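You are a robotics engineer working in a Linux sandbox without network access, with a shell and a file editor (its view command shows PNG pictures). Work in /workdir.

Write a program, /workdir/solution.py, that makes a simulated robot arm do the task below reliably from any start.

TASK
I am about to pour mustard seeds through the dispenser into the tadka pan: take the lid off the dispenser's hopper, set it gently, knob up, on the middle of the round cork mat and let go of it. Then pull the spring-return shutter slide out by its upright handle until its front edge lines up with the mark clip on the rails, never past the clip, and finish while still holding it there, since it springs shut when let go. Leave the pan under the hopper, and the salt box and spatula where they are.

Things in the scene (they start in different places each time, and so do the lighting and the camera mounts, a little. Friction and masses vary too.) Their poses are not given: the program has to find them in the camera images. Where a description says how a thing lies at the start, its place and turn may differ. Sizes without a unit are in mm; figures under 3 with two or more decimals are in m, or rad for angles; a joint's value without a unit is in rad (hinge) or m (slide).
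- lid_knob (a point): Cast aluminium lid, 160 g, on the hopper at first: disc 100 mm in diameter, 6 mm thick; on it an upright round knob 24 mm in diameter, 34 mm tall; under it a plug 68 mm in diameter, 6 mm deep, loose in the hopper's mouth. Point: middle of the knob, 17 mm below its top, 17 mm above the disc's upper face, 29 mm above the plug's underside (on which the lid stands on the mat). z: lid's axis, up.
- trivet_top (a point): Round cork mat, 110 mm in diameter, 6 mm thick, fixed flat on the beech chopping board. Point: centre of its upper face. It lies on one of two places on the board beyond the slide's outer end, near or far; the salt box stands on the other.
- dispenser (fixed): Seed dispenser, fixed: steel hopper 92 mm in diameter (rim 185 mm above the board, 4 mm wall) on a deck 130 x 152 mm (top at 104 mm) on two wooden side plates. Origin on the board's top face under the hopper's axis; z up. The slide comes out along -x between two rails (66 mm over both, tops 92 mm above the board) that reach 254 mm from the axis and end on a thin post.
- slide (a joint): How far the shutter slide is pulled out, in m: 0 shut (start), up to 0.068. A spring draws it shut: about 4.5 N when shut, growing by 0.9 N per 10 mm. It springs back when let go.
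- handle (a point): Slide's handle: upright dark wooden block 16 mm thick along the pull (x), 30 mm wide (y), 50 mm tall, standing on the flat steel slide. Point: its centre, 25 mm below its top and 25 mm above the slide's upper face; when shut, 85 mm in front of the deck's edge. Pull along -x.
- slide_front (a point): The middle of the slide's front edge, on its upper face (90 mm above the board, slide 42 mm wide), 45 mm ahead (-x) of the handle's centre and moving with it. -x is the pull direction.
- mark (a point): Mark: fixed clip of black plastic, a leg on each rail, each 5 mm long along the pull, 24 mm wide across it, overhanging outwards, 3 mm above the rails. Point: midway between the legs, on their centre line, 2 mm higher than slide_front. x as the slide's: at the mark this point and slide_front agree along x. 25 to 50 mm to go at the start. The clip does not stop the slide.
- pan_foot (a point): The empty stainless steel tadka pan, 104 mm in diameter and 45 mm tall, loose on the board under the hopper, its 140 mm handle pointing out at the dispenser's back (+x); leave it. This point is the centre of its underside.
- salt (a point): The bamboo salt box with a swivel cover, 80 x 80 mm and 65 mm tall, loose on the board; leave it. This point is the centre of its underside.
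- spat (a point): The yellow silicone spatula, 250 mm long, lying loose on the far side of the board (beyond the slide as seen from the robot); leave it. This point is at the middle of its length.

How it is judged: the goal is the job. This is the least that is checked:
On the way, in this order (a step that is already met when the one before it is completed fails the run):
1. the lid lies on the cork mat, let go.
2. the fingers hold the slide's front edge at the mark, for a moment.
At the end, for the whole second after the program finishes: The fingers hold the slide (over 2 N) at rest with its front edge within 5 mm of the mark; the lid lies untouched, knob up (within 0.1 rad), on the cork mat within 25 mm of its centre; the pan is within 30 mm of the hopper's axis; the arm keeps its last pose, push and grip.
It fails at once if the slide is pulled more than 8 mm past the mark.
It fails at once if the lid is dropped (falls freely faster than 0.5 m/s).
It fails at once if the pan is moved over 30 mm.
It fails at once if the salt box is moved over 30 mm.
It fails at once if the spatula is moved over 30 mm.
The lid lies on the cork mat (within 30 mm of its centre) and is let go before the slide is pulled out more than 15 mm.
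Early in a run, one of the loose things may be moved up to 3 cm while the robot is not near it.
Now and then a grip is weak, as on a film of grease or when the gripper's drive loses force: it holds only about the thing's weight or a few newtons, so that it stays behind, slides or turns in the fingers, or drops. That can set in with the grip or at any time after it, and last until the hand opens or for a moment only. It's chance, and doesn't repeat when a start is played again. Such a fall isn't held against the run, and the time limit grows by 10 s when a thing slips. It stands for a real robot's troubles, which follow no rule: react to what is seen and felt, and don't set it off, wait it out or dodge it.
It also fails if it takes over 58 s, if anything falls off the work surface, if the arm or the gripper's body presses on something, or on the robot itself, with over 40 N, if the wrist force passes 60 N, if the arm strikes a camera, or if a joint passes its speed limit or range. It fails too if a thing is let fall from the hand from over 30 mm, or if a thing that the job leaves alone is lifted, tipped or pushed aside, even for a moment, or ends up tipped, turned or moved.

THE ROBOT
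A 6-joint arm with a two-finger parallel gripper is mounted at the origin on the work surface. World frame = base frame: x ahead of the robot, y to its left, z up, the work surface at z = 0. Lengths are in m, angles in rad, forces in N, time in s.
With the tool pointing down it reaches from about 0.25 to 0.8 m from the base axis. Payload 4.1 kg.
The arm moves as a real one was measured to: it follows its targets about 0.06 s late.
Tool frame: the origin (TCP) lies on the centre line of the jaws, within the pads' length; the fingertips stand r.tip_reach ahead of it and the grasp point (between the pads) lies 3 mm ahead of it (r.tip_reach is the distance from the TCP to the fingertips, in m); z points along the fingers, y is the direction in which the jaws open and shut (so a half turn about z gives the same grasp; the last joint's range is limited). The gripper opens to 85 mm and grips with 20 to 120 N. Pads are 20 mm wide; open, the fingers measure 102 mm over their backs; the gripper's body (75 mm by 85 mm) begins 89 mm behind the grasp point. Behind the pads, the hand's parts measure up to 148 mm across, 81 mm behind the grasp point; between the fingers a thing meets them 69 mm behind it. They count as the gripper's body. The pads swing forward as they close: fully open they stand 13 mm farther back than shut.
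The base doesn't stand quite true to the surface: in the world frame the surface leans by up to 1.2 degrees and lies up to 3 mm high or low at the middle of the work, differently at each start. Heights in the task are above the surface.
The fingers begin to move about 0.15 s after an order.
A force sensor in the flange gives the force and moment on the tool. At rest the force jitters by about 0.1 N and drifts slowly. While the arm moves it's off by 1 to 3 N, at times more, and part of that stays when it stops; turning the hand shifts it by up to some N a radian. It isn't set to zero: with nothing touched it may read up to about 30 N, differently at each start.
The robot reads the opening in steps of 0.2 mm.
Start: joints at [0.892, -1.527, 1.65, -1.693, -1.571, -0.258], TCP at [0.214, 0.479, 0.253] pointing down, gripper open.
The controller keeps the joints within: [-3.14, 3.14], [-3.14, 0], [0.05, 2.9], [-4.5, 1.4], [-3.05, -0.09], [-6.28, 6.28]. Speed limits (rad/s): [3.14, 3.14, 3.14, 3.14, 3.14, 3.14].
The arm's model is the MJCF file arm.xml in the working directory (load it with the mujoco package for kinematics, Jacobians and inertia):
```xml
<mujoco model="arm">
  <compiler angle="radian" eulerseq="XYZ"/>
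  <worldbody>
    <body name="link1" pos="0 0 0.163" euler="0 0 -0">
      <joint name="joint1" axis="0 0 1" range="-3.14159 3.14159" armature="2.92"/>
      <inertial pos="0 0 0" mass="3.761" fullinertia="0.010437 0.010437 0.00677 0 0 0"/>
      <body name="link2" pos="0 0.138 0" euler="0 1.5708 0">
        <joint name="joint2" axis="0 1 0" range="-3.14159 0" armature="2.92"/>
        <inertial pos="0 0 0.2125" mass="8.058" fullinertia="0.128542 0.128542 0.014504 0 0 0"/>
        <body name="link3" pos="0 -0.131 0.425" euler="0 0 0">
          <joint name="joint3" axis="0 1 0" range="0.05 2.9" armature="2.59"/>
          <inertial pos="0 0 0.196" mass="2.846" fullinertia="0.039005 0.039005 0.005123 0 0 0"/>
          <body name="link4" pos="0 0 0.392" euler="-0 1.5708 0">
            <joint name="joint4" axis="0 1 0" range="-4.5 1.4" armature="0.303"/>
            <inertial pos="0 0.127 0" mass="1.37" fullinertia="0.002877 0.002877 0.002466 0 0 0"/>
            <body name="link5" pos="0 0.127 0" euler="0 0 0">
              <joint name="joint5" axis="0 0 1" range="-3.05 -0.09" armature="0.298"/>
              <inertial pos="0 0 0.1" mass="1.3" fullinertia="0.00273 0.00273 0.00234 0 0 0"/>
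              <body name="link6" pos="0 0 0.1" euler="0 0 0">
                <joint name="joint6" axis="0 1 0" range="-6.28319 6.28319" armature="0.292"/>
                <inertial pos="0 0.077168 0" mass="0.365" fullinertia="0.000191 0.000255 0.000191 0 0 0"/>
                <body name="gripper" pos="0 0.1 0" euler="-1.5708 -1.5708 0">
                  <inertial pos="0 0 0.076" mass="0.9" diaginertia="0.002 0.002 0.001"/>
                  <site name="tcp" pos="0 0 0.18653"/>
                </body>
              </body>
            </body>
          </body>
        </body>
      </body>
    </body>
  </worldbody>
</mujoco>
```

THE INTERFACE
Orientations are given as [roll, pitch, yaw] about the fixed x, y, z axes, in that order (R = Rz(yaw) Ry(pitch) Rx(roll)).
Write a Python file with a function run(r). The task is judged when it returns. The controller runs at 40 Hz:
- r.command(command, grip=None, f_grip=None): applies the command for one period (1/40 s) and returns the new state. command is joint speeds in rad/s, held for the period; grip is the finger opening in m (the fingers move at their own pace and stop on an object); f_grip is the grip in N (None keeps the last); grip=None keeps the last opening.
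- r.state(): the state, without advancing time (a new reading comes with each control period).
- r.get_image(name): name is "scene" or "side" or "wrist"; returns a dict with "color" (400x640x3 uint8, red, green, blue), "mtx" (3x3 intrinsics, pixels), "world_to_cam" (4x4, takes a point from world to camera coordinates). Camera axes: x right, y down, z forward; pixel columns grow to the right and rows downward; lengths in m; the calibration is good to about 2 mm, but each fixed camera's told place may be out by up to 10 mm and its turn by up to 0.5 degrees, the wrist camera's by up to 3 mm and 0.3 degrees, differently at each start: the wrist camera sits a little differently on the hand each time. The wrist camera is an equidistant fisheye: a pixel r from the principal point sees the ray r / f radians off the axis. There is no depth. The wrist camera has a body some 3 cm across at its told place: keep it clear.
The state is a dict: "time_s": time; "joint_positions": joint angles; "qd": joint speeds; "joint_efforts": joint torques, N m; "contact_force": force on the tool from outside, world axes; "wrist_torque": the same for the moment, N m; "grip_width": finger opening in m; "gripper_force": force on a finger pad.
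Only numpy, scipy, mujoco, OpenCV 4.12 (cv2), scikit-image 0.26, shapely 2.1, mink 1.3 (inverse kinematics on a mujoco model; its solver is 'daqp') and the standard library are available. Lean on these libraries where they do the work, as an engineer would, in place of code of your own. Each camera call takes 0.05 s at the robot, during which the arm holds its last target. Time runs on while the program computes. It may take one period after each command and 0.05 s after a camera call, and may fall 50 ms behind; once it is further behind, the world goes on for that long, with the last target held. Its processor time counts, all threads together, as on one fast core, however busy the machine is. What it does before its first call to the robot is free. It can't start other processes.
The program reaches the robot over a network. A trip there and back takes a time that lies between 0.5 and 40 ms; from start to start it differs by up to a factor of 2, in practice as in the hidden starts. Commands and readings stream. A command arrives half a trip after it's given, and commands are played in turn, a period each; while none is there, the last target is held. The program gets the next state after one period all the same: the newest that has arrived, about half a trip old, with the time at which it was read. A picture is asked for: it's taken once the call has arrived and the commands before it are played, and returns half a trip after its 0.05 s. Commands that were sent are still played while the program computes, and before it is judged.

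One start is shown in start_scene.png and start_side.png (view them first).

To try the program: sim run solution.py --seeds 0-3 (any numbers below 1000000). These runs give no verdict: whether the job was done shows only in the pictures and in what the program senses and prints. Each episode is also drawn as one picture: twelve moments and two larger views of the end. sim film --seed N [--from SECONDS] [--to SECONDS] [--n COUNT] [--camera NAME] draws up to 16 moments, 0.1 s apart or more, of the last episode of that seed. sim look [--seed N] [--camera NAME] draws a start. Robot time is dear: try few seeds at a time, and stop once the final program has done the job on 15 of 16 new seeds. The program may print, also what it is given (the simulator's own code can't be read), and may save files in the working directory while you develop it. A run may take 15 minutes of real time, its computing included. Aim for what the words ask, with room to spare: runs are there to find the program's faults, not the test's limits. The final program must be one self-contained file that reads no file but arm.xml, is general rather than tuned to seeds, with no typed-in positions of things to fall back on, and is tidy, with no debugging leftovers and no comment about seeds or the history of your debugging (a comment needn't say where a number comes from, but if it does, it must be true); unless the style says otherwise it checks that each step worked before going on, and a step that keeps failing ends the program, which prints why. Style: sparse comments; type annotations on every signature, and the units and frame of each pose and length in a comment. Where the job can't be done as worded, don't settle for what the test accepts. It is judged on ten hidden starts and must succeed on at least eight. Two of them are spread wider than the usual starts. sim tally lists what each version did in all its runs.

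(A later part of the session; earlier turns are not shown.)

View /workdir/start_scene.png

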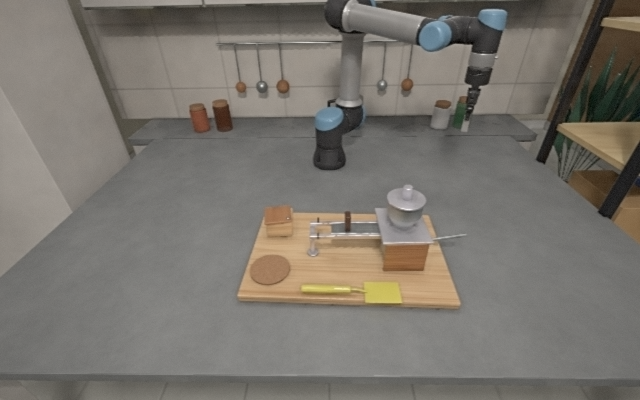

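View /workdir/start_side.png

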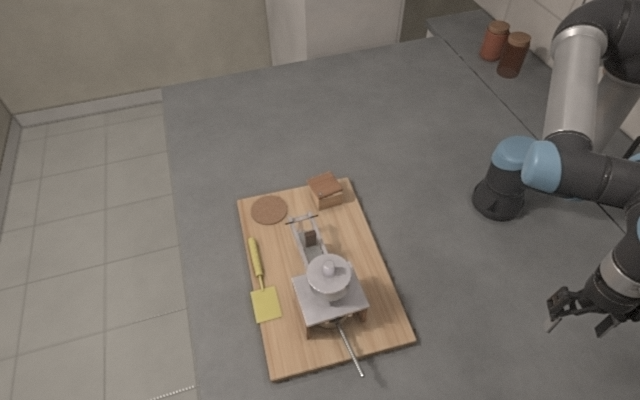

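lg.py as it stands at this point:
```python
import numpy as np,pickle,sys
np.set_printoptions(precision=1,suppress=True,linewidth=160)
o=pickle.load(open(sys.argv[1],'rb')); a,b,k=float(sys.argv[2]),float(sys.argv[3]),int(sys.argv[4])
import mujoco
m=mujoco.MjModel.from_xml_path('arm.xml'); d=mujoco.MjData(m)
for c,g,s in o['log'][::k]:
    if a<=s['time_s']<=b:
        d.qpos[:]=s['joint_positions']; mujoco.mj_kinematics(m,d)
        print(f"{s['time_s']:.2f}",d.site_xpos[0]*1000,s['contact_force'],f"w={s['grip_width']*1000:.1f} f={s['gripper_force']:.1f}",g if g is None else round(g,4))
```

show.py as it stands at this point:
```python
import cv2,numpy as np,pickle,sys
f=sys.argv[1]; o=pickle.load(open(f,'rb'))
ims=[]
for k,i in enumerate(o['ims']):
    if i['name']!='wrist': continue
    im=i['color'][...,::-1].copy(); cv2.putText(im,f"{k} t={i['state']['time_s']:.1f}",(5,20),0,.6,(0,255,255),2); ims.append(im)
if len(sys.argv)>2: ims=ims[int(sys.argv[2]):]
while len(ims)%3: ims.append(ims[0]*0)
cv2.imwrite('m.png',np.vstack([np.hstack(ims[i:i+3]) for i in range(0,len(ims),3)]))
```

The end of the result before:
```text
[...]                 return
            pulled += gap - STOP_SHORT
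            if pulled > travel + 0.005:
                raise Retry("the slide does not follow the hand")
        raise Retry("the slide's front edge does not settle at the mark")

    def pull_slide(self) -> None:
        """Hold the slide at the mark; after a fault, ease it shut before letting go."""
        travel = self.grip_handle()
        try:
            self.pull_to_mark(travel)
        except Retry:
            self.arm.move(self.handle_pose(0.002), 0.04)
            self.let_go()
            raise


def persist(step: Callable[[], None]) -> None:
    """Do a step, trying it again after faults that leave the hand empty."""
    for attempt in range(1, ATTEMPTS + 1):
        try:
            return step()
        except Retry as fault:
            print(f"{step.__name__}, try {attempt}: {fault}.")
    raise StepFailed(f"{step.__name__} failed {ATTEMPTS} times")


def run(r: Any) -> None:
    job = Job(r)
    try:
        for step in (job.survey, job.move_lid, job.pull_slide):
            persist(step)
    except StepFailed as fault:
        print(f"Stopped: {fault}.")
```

```bash
cd /workdir; (cat solution.py rec.py inj.py; echo "DELAYS=[92]") > dev.py; sim run dev.py --seeds 13
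cat > inj3.py <<'E'

_cmd=_Rec.command
def _inject(s,c,grip=None,f_grip=None):
    st=s.r.state()
    if not hasattr(s,'n'): s.n=None
    if s.n is None and st['gripper_force']>20 and np.abs(c).max()>0.01: s.n=0
    if s.n is not None:
        s.n+=1
        if 10<s.n<150: f_grip=20
    return _cmd(s,c,grip,f_grip)
_Rec.command=_inject
E
cat solution.py rec.py inj3.py > dev.py; sim run dev.py --seeds 23
```

```text
seed 13: ran (36.98 s, 0.93 s of it while the program computed)
  peaks (forces smoothed over 0.04 s; joint_speed as a share of its limit): {'wrist_N': 8.61, 'joint_speed': 0.52}
  printed:
    inject at 2.3000000000000003 after 10.925
    move_lid, try 1: the lid slipped out of the fingers.
    Holding the slide 28.0 mm out, 0.3 mm short of the mark's centre line.
    data/r_1799222545.31.pkl
seed 13 drawn, picture: /workdir/pics/film_29_13.png
1 run
seed 23: ran (28.41 s, 0.63 s of it while the program computed)
  peaks (forces smoothed over 0.04 s; joint_speed as a share of its limit): {'wrist_N': 10.58, 'joint_speed': 0.54}
  printed:
    Holding the slide 36.0 mm out, 0.2 mm short of the mark's centre line.
    data/r_1799222563.76.pkl
seed 23 drawn, picture: /workdir/pics/film_30_23.png
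1 run
```

```bash
cd /workdir; python lg.py data/r_1799222563.76.pkl 10 19.5 10; python show.py data/r_1799222545.31.pkl 9
```

View /workdir/m.png

```text
10.14 [387.1 210.1 243.4] [-6.5  0.6 -2.4] w=21.6 f=35.0 None
10.39 [387.  210.1 255. ] [-5.5  1.3 -3.8] w=21.6 f=35.0 None
10.64 [387.1 210.1 276.6] [-6.1  1.4 -3.2] w=21.6 f=35.0 None
10.89 [387.1 210.1 283. ] [-6.   0.1 -3.4] w=21.6 f=35.0 None
11.21 [386.7 209.3 282.8] [-5.4  1.7 -2.7] w=21.6 f=35.0 None
11.46 [367.5 168.2 283.1] [-2.9  4.2 -2.6] w=21.6 f=35.0 None
11.71 [330.6  88.9 283.9] [-6.8  0.7 -1.8] w=21.6 f=35.0 None
11.96 [316.2  58.2 284.2] [-6.6  0.3 -2.3] w=21.6 f=35.0 None
12.21 [320.9  44.5 277.2] [-7.3  1.8 -0.4] w=21.6 f=35.0 None
12.46 [342.8 -21.4 243.3] [-6.8 -0.  -0.2] w=21.6 f=35.0 None
12.71 [364.1 -86.3 209.8] [-4.9 -2.  -2. ] w=21.6 f=35.0 None
12.96 [368.7 -99.  203.4] [-7.6  1.1 -2.6] w=21.6 f=35.0 None
13.21 [ 406.3 -114.5  204.2] [-9.6  1.  -1.4] w=21.6 f=35.0 None
13.46 [ 482.1 -146.3  204.3] [-5.   0.4 -2.6] w=21.6 f=35.0 None
13.71 [ 504.1 -155.5  204.2] [-6.8  0.4 -2.7] w=21.6 f=35.0 None
13.96 [ 504.4 -155.9  169.8] [-5.9  1.  -1.2] w=21.6 f=35.0 None
14.21 [ 503.8 -155.9  118.4] [-7.2 -0.2 -3.9] w=21.6 f=34.9 None
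14.52 [ 504.3 -156.2  117. ] [-6.5  0.9 -1.7] w=21.6 f=34.9 None
14.77 [ 504.3 -156.2  115.3] [-6.7  0.4 -3.1] w=21.6 f=34.9 None
15.02 [ 504.3 -156.1  111.5] [-5.8  0.2 -2.3] w=21.6 f=34.9 None
15.27 [ 504.3 -156.2  107.8] [-6.3  0.7 -1.8] w=21.6 f=34.9 None
15.52 [ 504.3 -156.1  104. ] [-6.7  1.3 -1.2] w=21.6 f=34.9 None
15.77 [ 504.3 -156.1  100.3] [-6.7  0.7 -2.4] w=21.6 f=34.9 None
16.02 [ 504.2 -156.2   96.6] [-5.9  0.6 -2.1] w=21.6 f=34.9 None
16.27 [ 504.3 -156.2   92.8] [-6.1  0.1 -2.1] w=21.6 f=34.9 None
16.52 [ 504.3 -156.1   89.1] [-6.4 -0.1 -1.9] w=21.6 f=34.9 None
16.77 [ 504.3 -156.1   85.3] [-5.9  0.1 -2.1] w=21.6 f=34.9 None
17.02 [ 504.2 -156.1   82.5] [-6.3  0.7 -2. ] w=21.6 f=34.9 None
17.27 [ 504.3 -156.1   81.1] [-6.5  0.8 -2.1] w=21.6 f=34.9 None
17.52 [ 504.2 -156.1   79.6] [-6.5  0.6 -2.3] w=21.6 f=34.9 None
17.77 [ 504.3 -156.1   78.1] [-6.4  0.5 -1.6] w=21.6 f=34.9 None
18.02 [ 504.3 -156.1   76.6] [-6.6  0.6 -2.1] w=21.6 f=34.9 None
18.27 [ 504.3 -156.2   75.2] [-8.5  2.3  4.7] w=21.6 f=35.6 None
18.52 [ 504.4 -156.2   75.2] [-9.3  2.5  5.7] w=21.6 f=35.8 0.0252
18.77 [ 504.4 -156.2   74.9] [-6.4  0.4 -0.8] w=29.7 f=0.0 0.0375
19.02 [ 504.4 -156.2   74.9] [-5.9  0.7 -0.6] w=41.8 f=0.0 None
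19.27 [ 504.4 -156.2   74.9] [-6.3  0.7 -0.8] w=46.0 f=0.0 None
```

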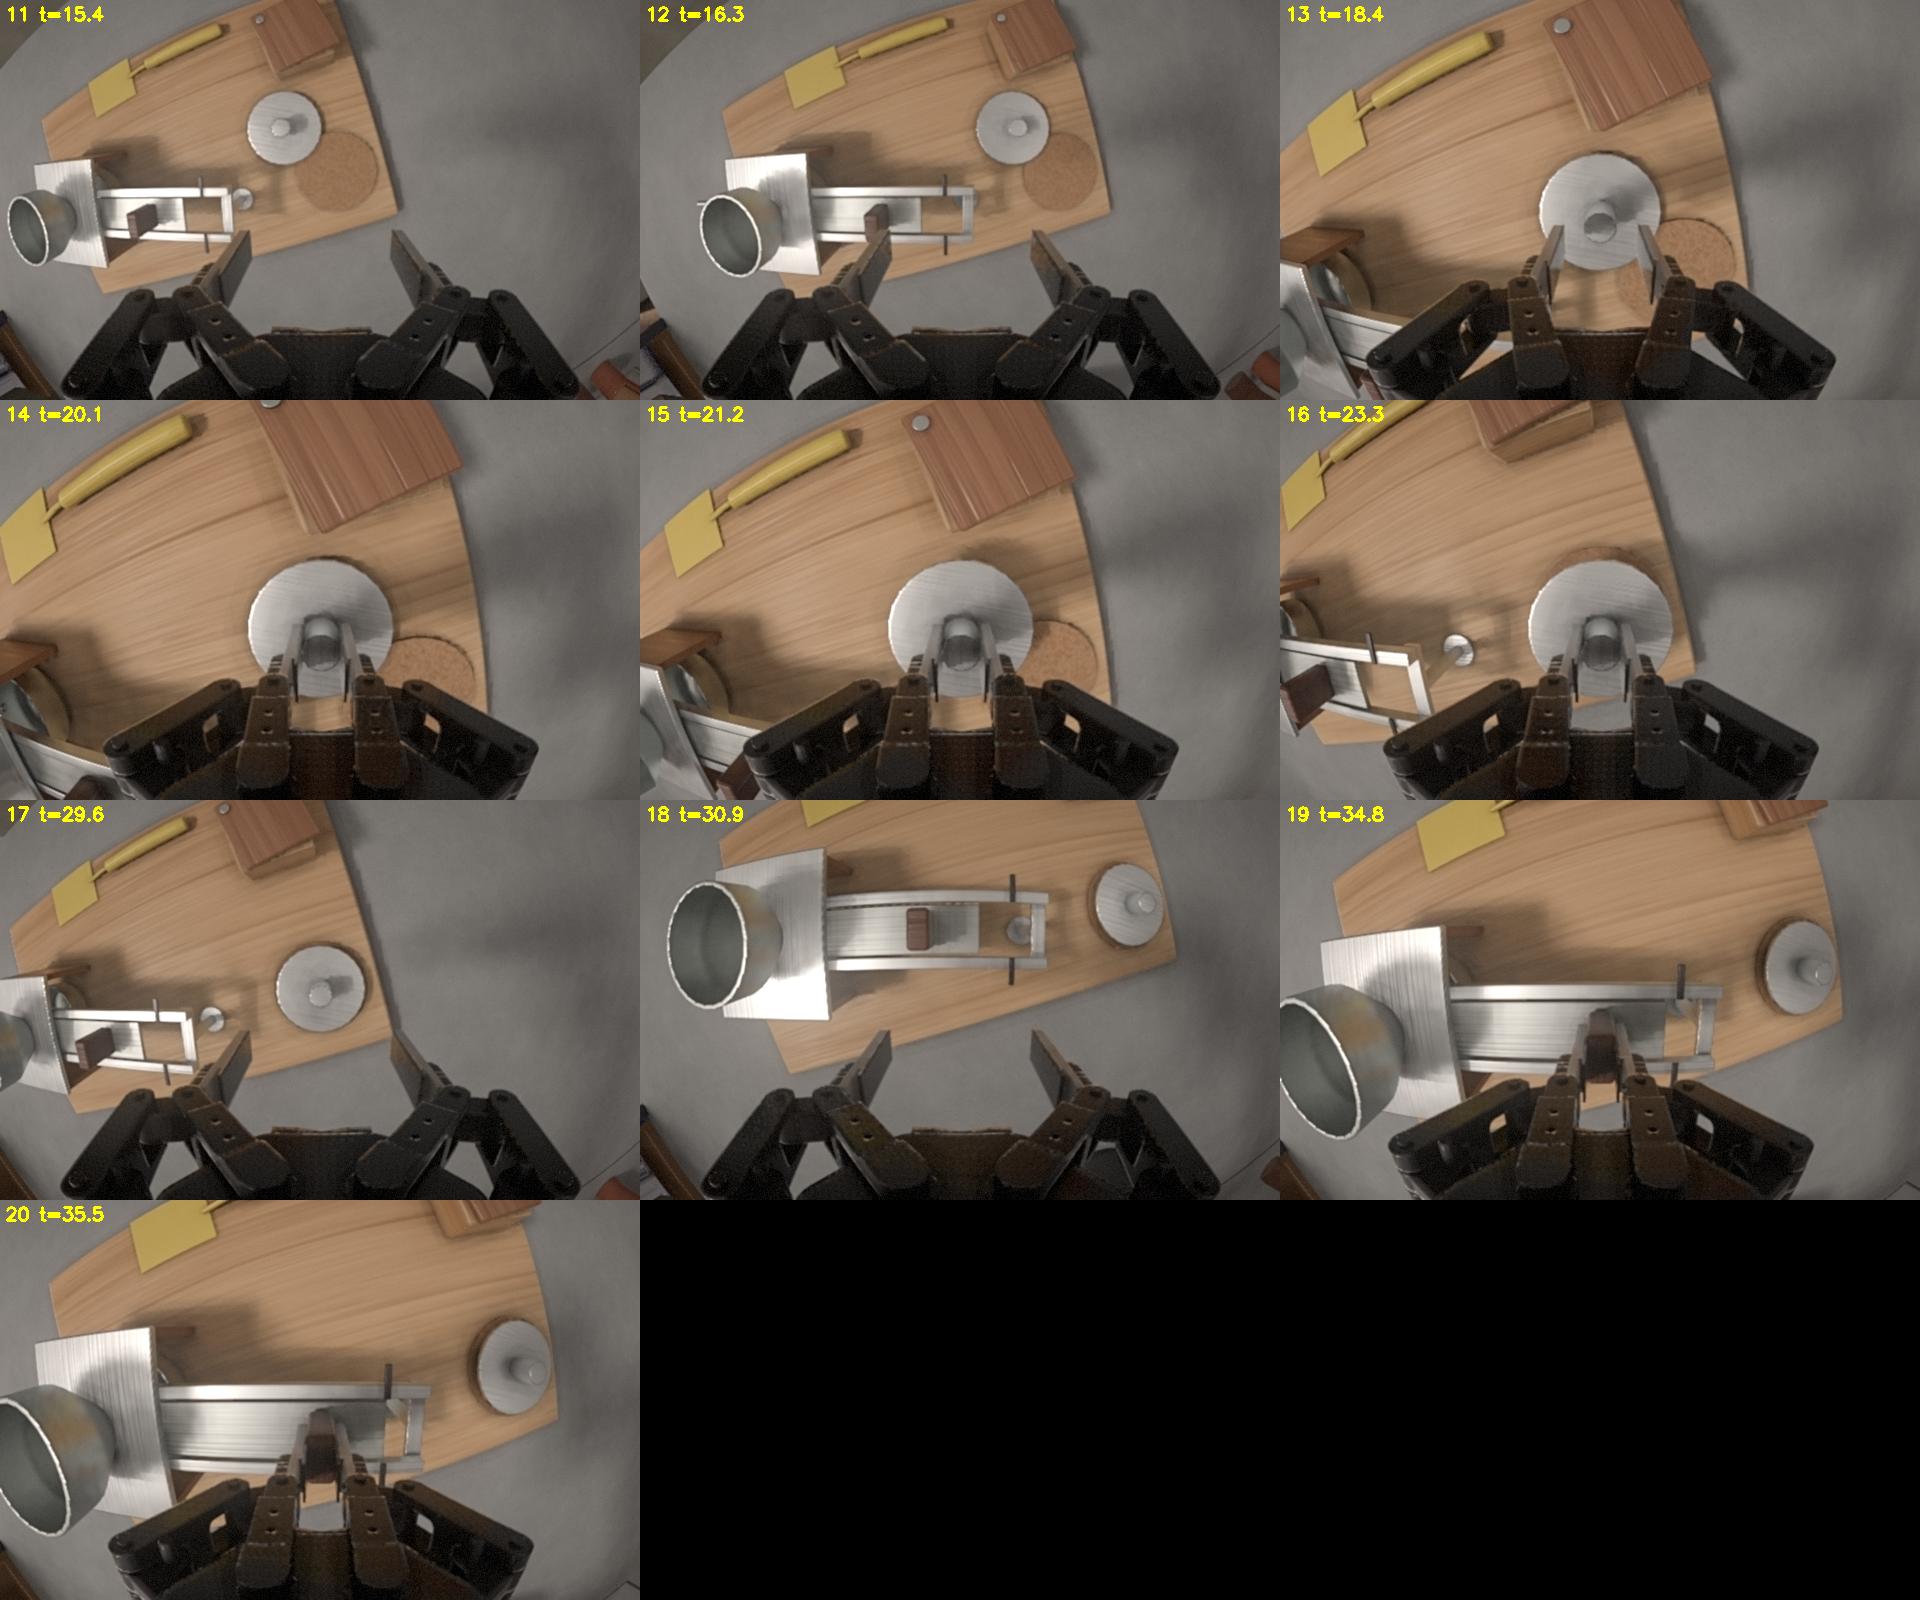

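```bash
cd /workdir; md5sum solution.py; sim run solution.py --seeds 100-107
```

```text
60a4eda80286326ebac75cf931742b3b  solution.py
seed 100: ran (27.93 s, 0.48 s of it while the program computed)
  peaks (forces smoothed over 0.04 s; joint_speed as a share of its limit): {'wrist_N': 8.72, 'joint_speed': 0.53}
  printed:
    Holding the slide 32.7 mm out, 0.3 mm short of the mark's centre line.
seed 101: ran (35.06 s, 0.72 s of it while the program computed)
  peaks (forces smoothed over 0.04 s; joint_speed as a share of its limit): {'wrist_N': 9.12, 'joint_speed': 0.53}
  printed:
    move_lid, try 1: the fingers got no firm grip on the knob.
    Holding the slide 48.3 mm out, 0.2 mm short of the mark's centre line.
seed 102: ran (28.75 s, 0.5 s of it while the program computed)
  peaks (forces smoothed over 0.04 s; joint_speed as a share of its limit): {'wrist_N': 7.83, 'joint_speed': 0.51}
  printed:
    Holding the slide 34.1 mm out, 0.2 mm short of the mark's centre line.
seed 103: ran (27.72 s, 0.47 s of it while the program computed)
  peaks (forces smoothed over 0.04 s; joint_speed as a share of its limit): {'wrist_N': 9.83, 'joint_speed': 0.5}
  printed:
    Holding the slide 33.1 mm out, 0.5 mm short of the mark's centre line.
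seed 104: ran (28.37 s, 0.49 s of it while the program computed)
  peaks (forces smoothed over 0.04 s; joint_speed as a share of its limit): {'wrist_N': 10.69, 'joint_speed': 0.52}
  printed:
    Holding the slide 49.2 mm out, 0.3 mm short of the mark's centre line.
seed 105: ran (29.38 s, 0.48 s of it while the program computed)
  peaks (forces smoothed over 0.04 s; joint_speed as a share of its limit): {'wrist_N': 8.34, 'joint_speed': 0.54}
  printed:
    Holding the slide 36.4 mm out, 0.3 mm short of the mark's centre line.
seed 106: ran (39.32 s, 0.71 s of it while the program computed)
  peaks (forces smoothed over 0.04 s; joint_speed as a share of its limit): {'wrist_N': 8.25, 'joint_speed': 0.54}
  printed:
    move_lid, try 1: the grip on the lid gave way.
    Holding the slide 26.4 mm out, 0.4 mm short of the mark's centre line.
seed 107: ran (27.33 s, 0.48 s of it while the program computed)
  peaks (forces smoothed over 0.04 s; joint_speed as a share of its limit): {'wrist_N': 9.93, 'joint_speed': 0.53}
  printed:
    Holding the slide 28.4 mm out, 0.1 mm short of the mark's centre line.
seed 100 drawn, picture: /workdir/pics/film_38_100.png
seed 101 drawn, picture: /workdir/pics/film_38_101.png
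seed 102 drawn, picture: /workdir/pics/film_38_102.png
seed 103 drawn, picture: /workdir/pics/film_38_103.png
seed 104 drawn, picture: /workdir/pics/film_38_104.png
seed 105 drawn, picture: /workdir/pics/film_38_105.png
seed 106 drawn, picture: /workdir/pics/film_38_106.png
seed 107 drawn, picture: /workdir/pics/film_38_107.png
8 run
```

```bash
cd /workdir; sim run solution.py --seeds 108-115; cat > ends.py <<'E'
import cv2,numpy as np,glob,sys
a,b=int(sys.argv[1]),int(sys.argv[2]); T=[]
for s in range(a,b+1):
    im=cv2.imread(glob.glob(f'pics/film_*_{s}.png')[0])
    w=cv2.resize(im[675+130:675+330,260:520],None,fx=2,fy=2,interpolation=cv2.INTER_CUBIC)
    sd=cv2.resize(im[675:,600:],(533,400)); t=np.hstack([w,sd[:,60:480]]); cv2.putText(t,str(s),(5,25),0,.9,(0,255,255),2); T.append(t)
cv2.imwrite(sys.argv[3],np.vstack([np.hstack(T[i:i+2]) for i in range(0,len(T),2)]))
E
python ends.py 100 107 e1.png; python ends.py 108 115 e2.png
```

View /workdir/e1.png

View /workdir/e2.png

```text
seed 108: ran (28.03 s, 0.51 s of it while the program computed)
  peaks (forces smoothed over 0.04 s; joint_speed as a share of its limit): {'wrist_N': 8.69, 'joint_speed': 0.45}
  printed:
    Holding the slide 39.3 mm out, 0.3 mm short of the mark's centre line.
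seed 109: ran (28.47 s, 0.49 s of it while the program computed)
  peaks (forces smoothed over 0.04 s; joint_speed as a share of its limit): {'wrist_N': 9.3, 'joint_speed': 0.5}
  printed:
    Holding the slide 36.4 mm out, 0.5 mm short of the mark's centre line.
seed 110: ran (29.37 s, 0.52 s of it while the program computed)
  peaks (forces smoothed over 0.04 s; joint_speed as a share of its limit): {'wrist_N': 7.63, 'joint_speed': 0.52}
  printed:
    Holding the slide 26.3 mm out, 0.5 mm short of the mark's centre line.
seed 111: ran (28.47 s, 0.51 s of it while the program computed)
  peaks (forces smoothed over 0.04 s; joint_speed as a share of its limit): {'wrist_N': 9.02, 'joint_speed': 0.51}
  printed:
    Holding the slide 28.4 mm out, 0.3 mm short of the mark's centre line.
seed 112: ran (28.35 s, 0.5 s of it while the program computed)
  peaks (forces smoothed over 0.04 s; joint_speed as a share of its limit): {'wrist_N': 12.66, 'joint_speed': 0.51}
  printed:
    Holding the slide 37.3 mm out, 0.1 mm short of the mark's centre line.
seed 113: ran (30.27 s, 0.48 s of it while the program computed)
  peaks (forces smoothed over 0.04 s; joint_speed as a share of its limit): {'wrist_N': 10.33, 'joint_speed': 0.55}
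  printed:
    Holding the slide 48.6 mm out, 0.3 mm short of the mark's centre line.
seed 114: ran (28.38 s, 0.48 s of it while the program computed)
  peaks (forces smoothed over 0.04 s; joint_speed as a share of its limit): {'wrist_N': 9.55, 'joint_speed': 0.55}
  printed:
    Holding the slide 28.5 mm out, 0.3 mm short of the mark's centre line.
seed 115: ran (29.0 s, 0.5 s of it while the program computed)
  peaks (forces smoothed over 0.04 s; joint_speed as a share of its limit): {'wrist_N': 10.75, 'joint_speed': 0.48}
  printed:
    Holding the slide 45.2 mm out, 0.2 mm short of the mark's centre line.
seed 108 drawn, picture: /workdir/pics/film_46_108.png
seed 109 drawn, picture: /workdir/pics/film_46_109.png
seed 110 drawn, picture: /workdir/pics/film_46_110.png
seed 111 drawn, picture: /workdir/pics/film_46_111.png
seed 112 drawn, picture: /workdir/pics/film_46_112.png
seed 113 drawn, picture: /workdir/pics/film_46_113.png
seed 114 drawn, picture: /workdir/pics/film_46_114.png
seed 115 drawn, picture: /workdir/pics/film_46_115.png
8 run
```

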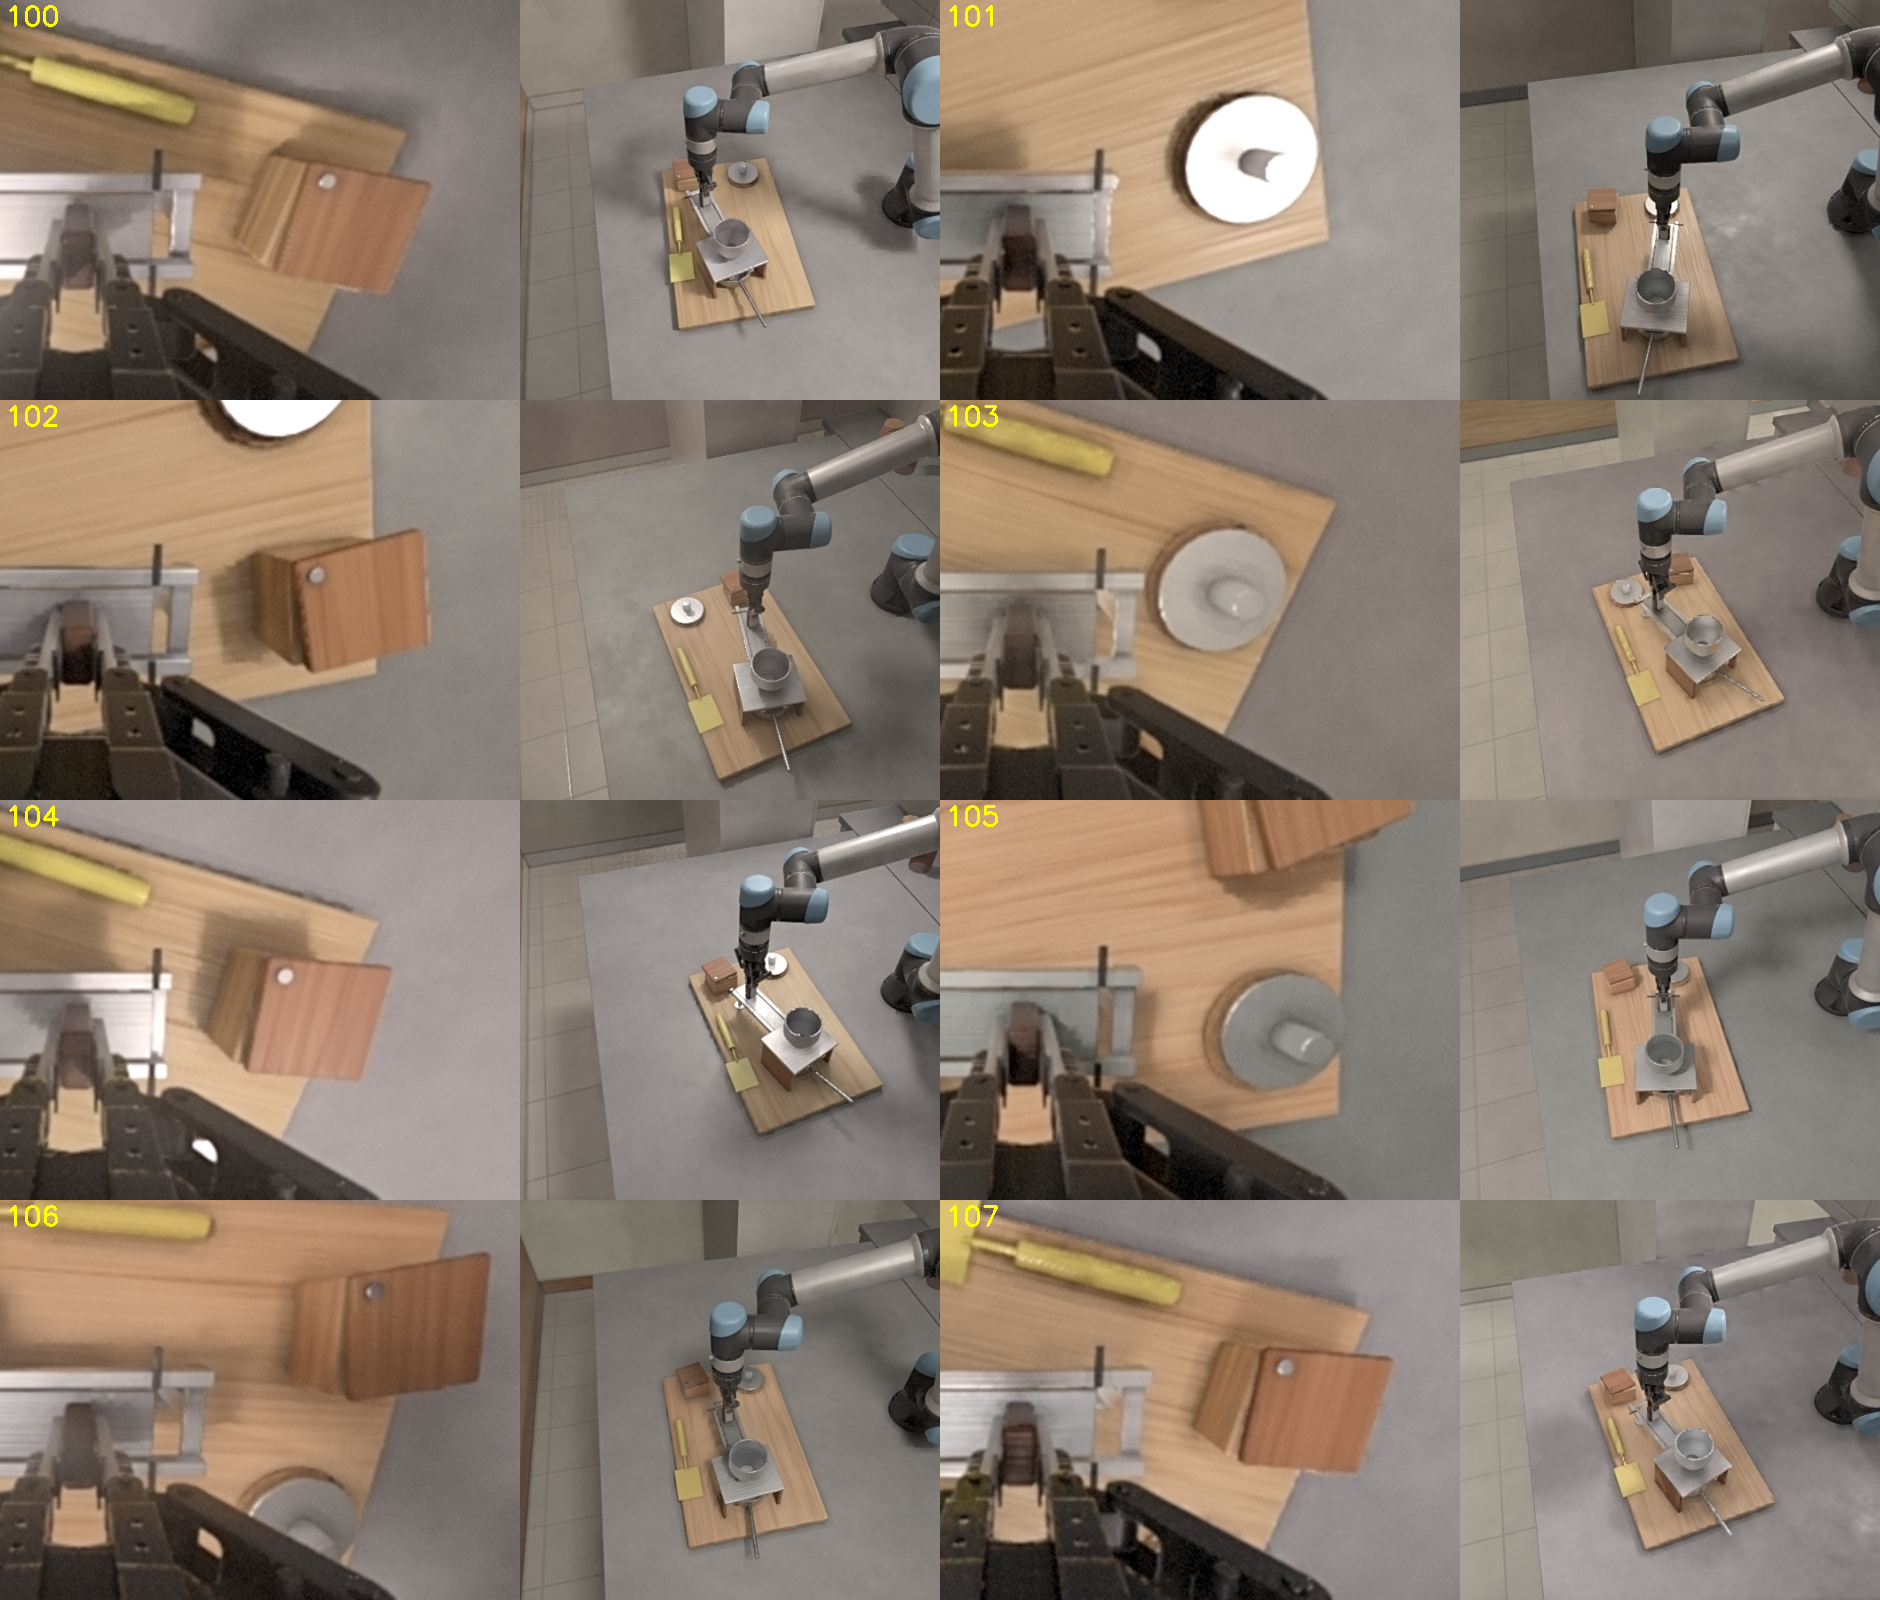

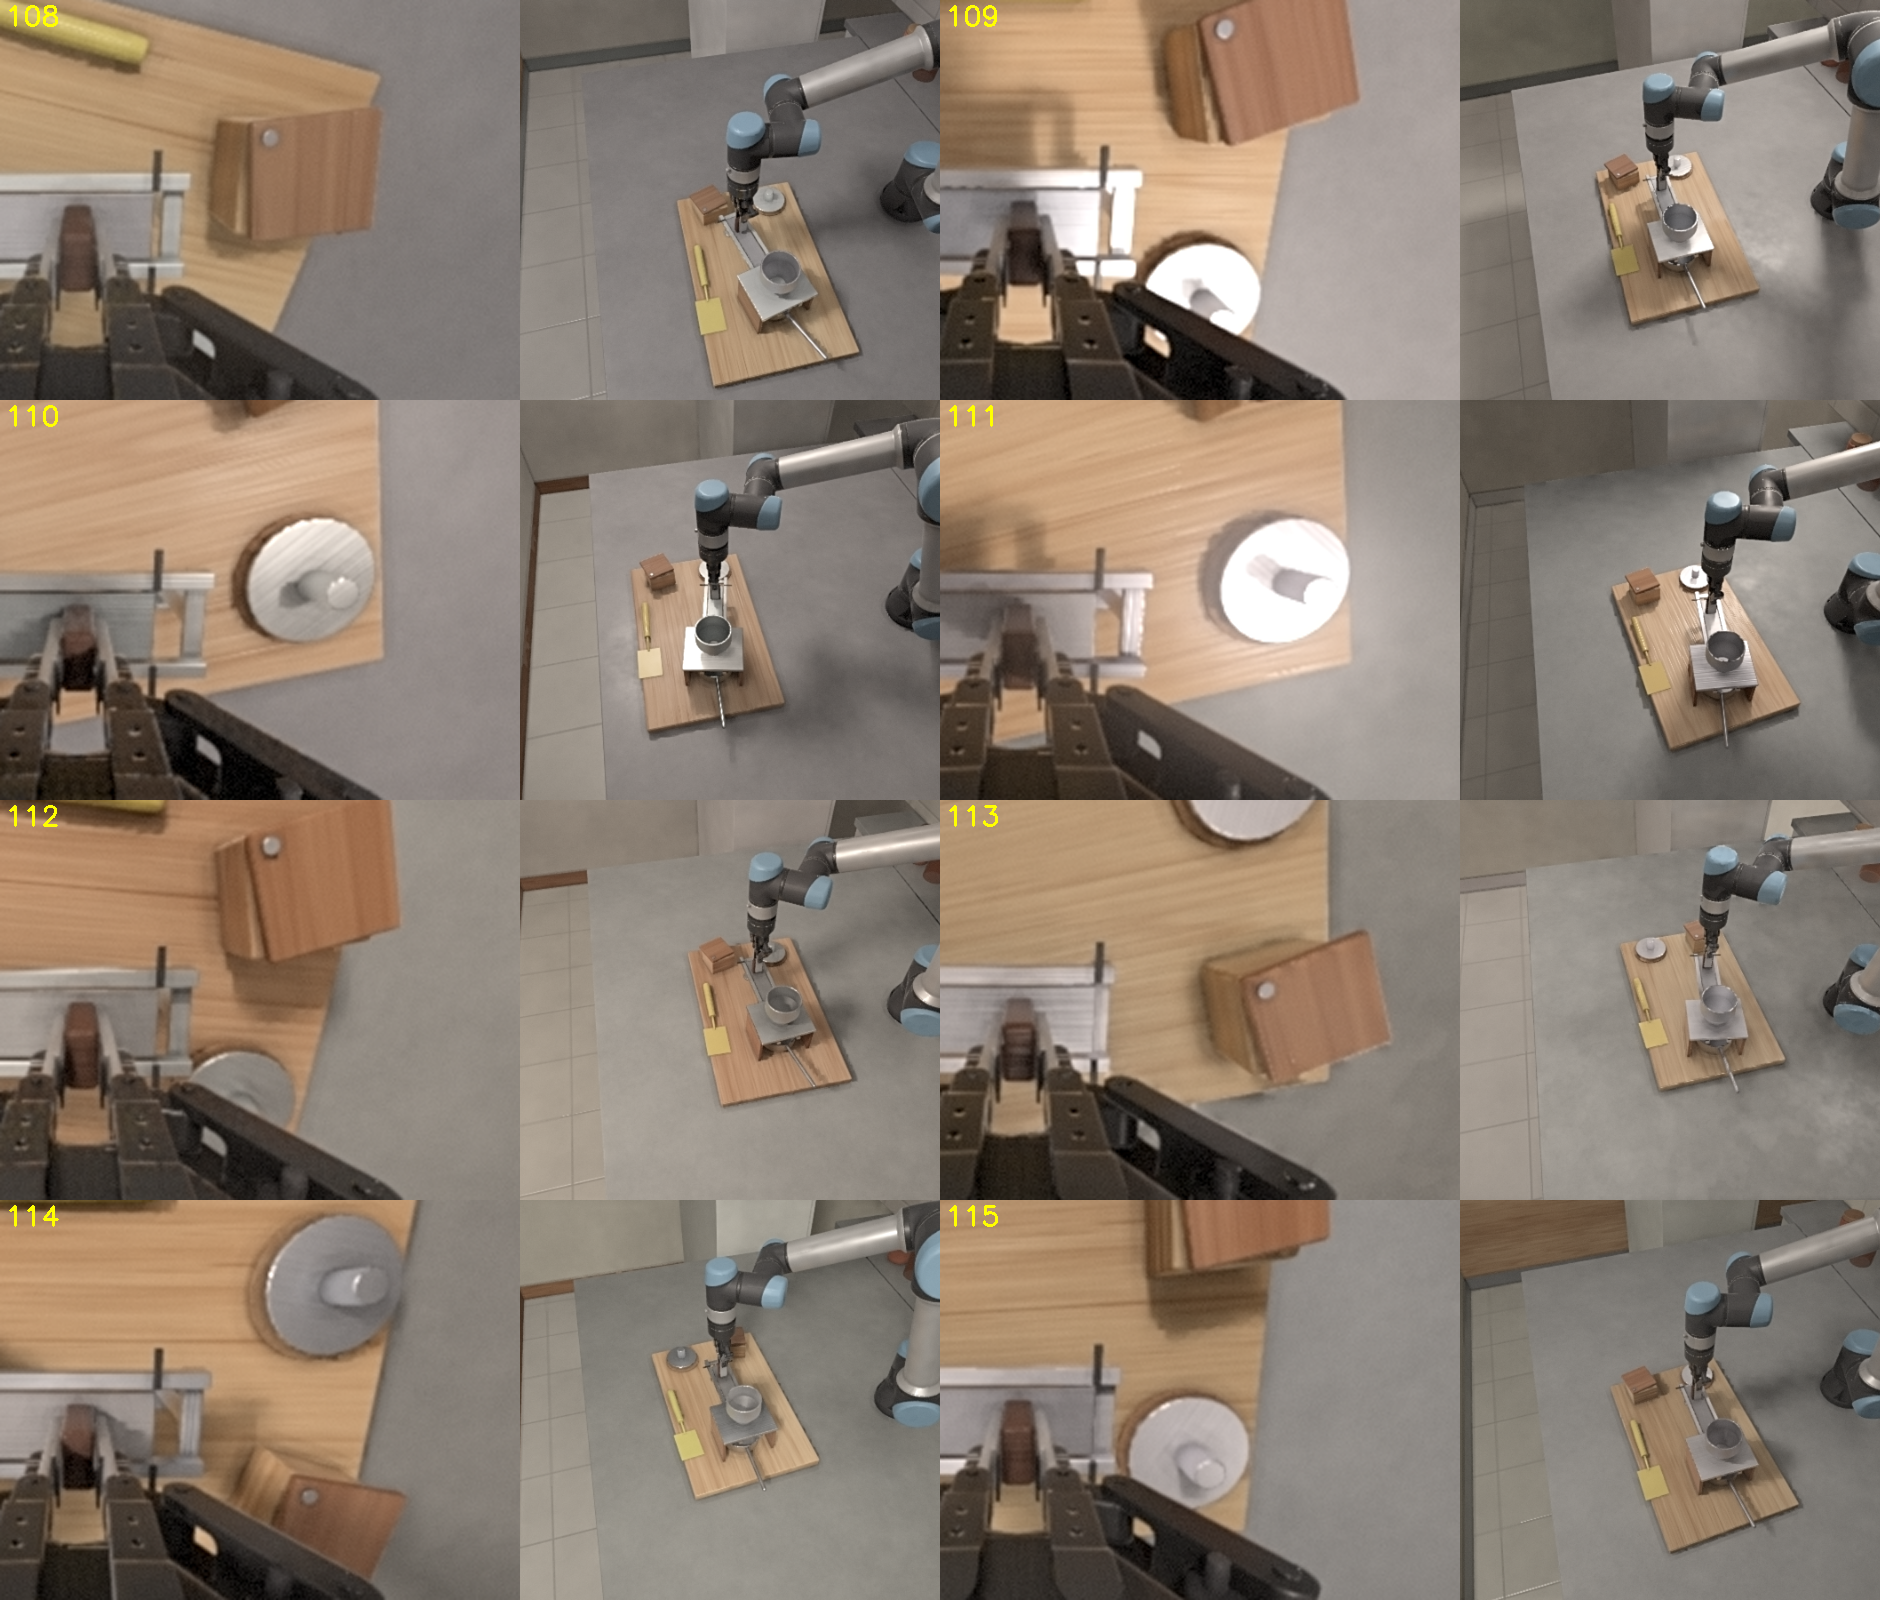

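```bash
cd /workdir; sim tally | tail -8; rm -rf data __pycache__ act.py dev.py ends.py fin.py inj*.py lg.py marg.py p0.py p1.py rec.py show.py t[0-9].py vis.py m.png e1.png e2.png; md5sum solution.py; ls
```

```text
version 7, dev.py: 1 runs, on seeds 12; peak wrist force 12 N, highest fall 97 mm, largest shift of a thing to be left alone 0 mm
version 8, dev.py: 1 runs, on seeds 13; peak wrist force 4 N, highest fall 76 mm, largest shift of a thing to be left alone 0 mm
version 9, dev.py: 1 runs, on seeds 14; peak wrist force 8 N, highest fall 20 mm, largest shift of a thing to be left alone 0 mm
version 10, dev.py: 1 runs, on seeds 13; peak wrist force 9 N, highest fall 12 mm, largest shift of a thing to be left alone 0 mm
version 11, dev.py: 8 runs, on seeds 15-22; peak wrist force 13 N, highest fall 0 mm, largest shift of a thing to be left alone 0 mm
version 12, dev.py: 1 runs, on seeds 13; peak wrist force 9 N, highest fall 109 mm, largest shift of a thing to be left alone 0 mm
version 13, dev.py: 1 runs, on seeds 23; peak wrist force 11 N, highest fall 0 mm, largest shift of a thing to be left alone 0 mm
version 14, solution.py as it stands: 16 runs, on seeds 100-115; peak wrist force 13 N, highest fall 0 mm, largest shift of a thing to be left alone 0 mm
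60a4eda80286326ebac75cf931742b3b  solution.py
arm.xml
pics
solution.py
start_scene.png
start_side.png
```

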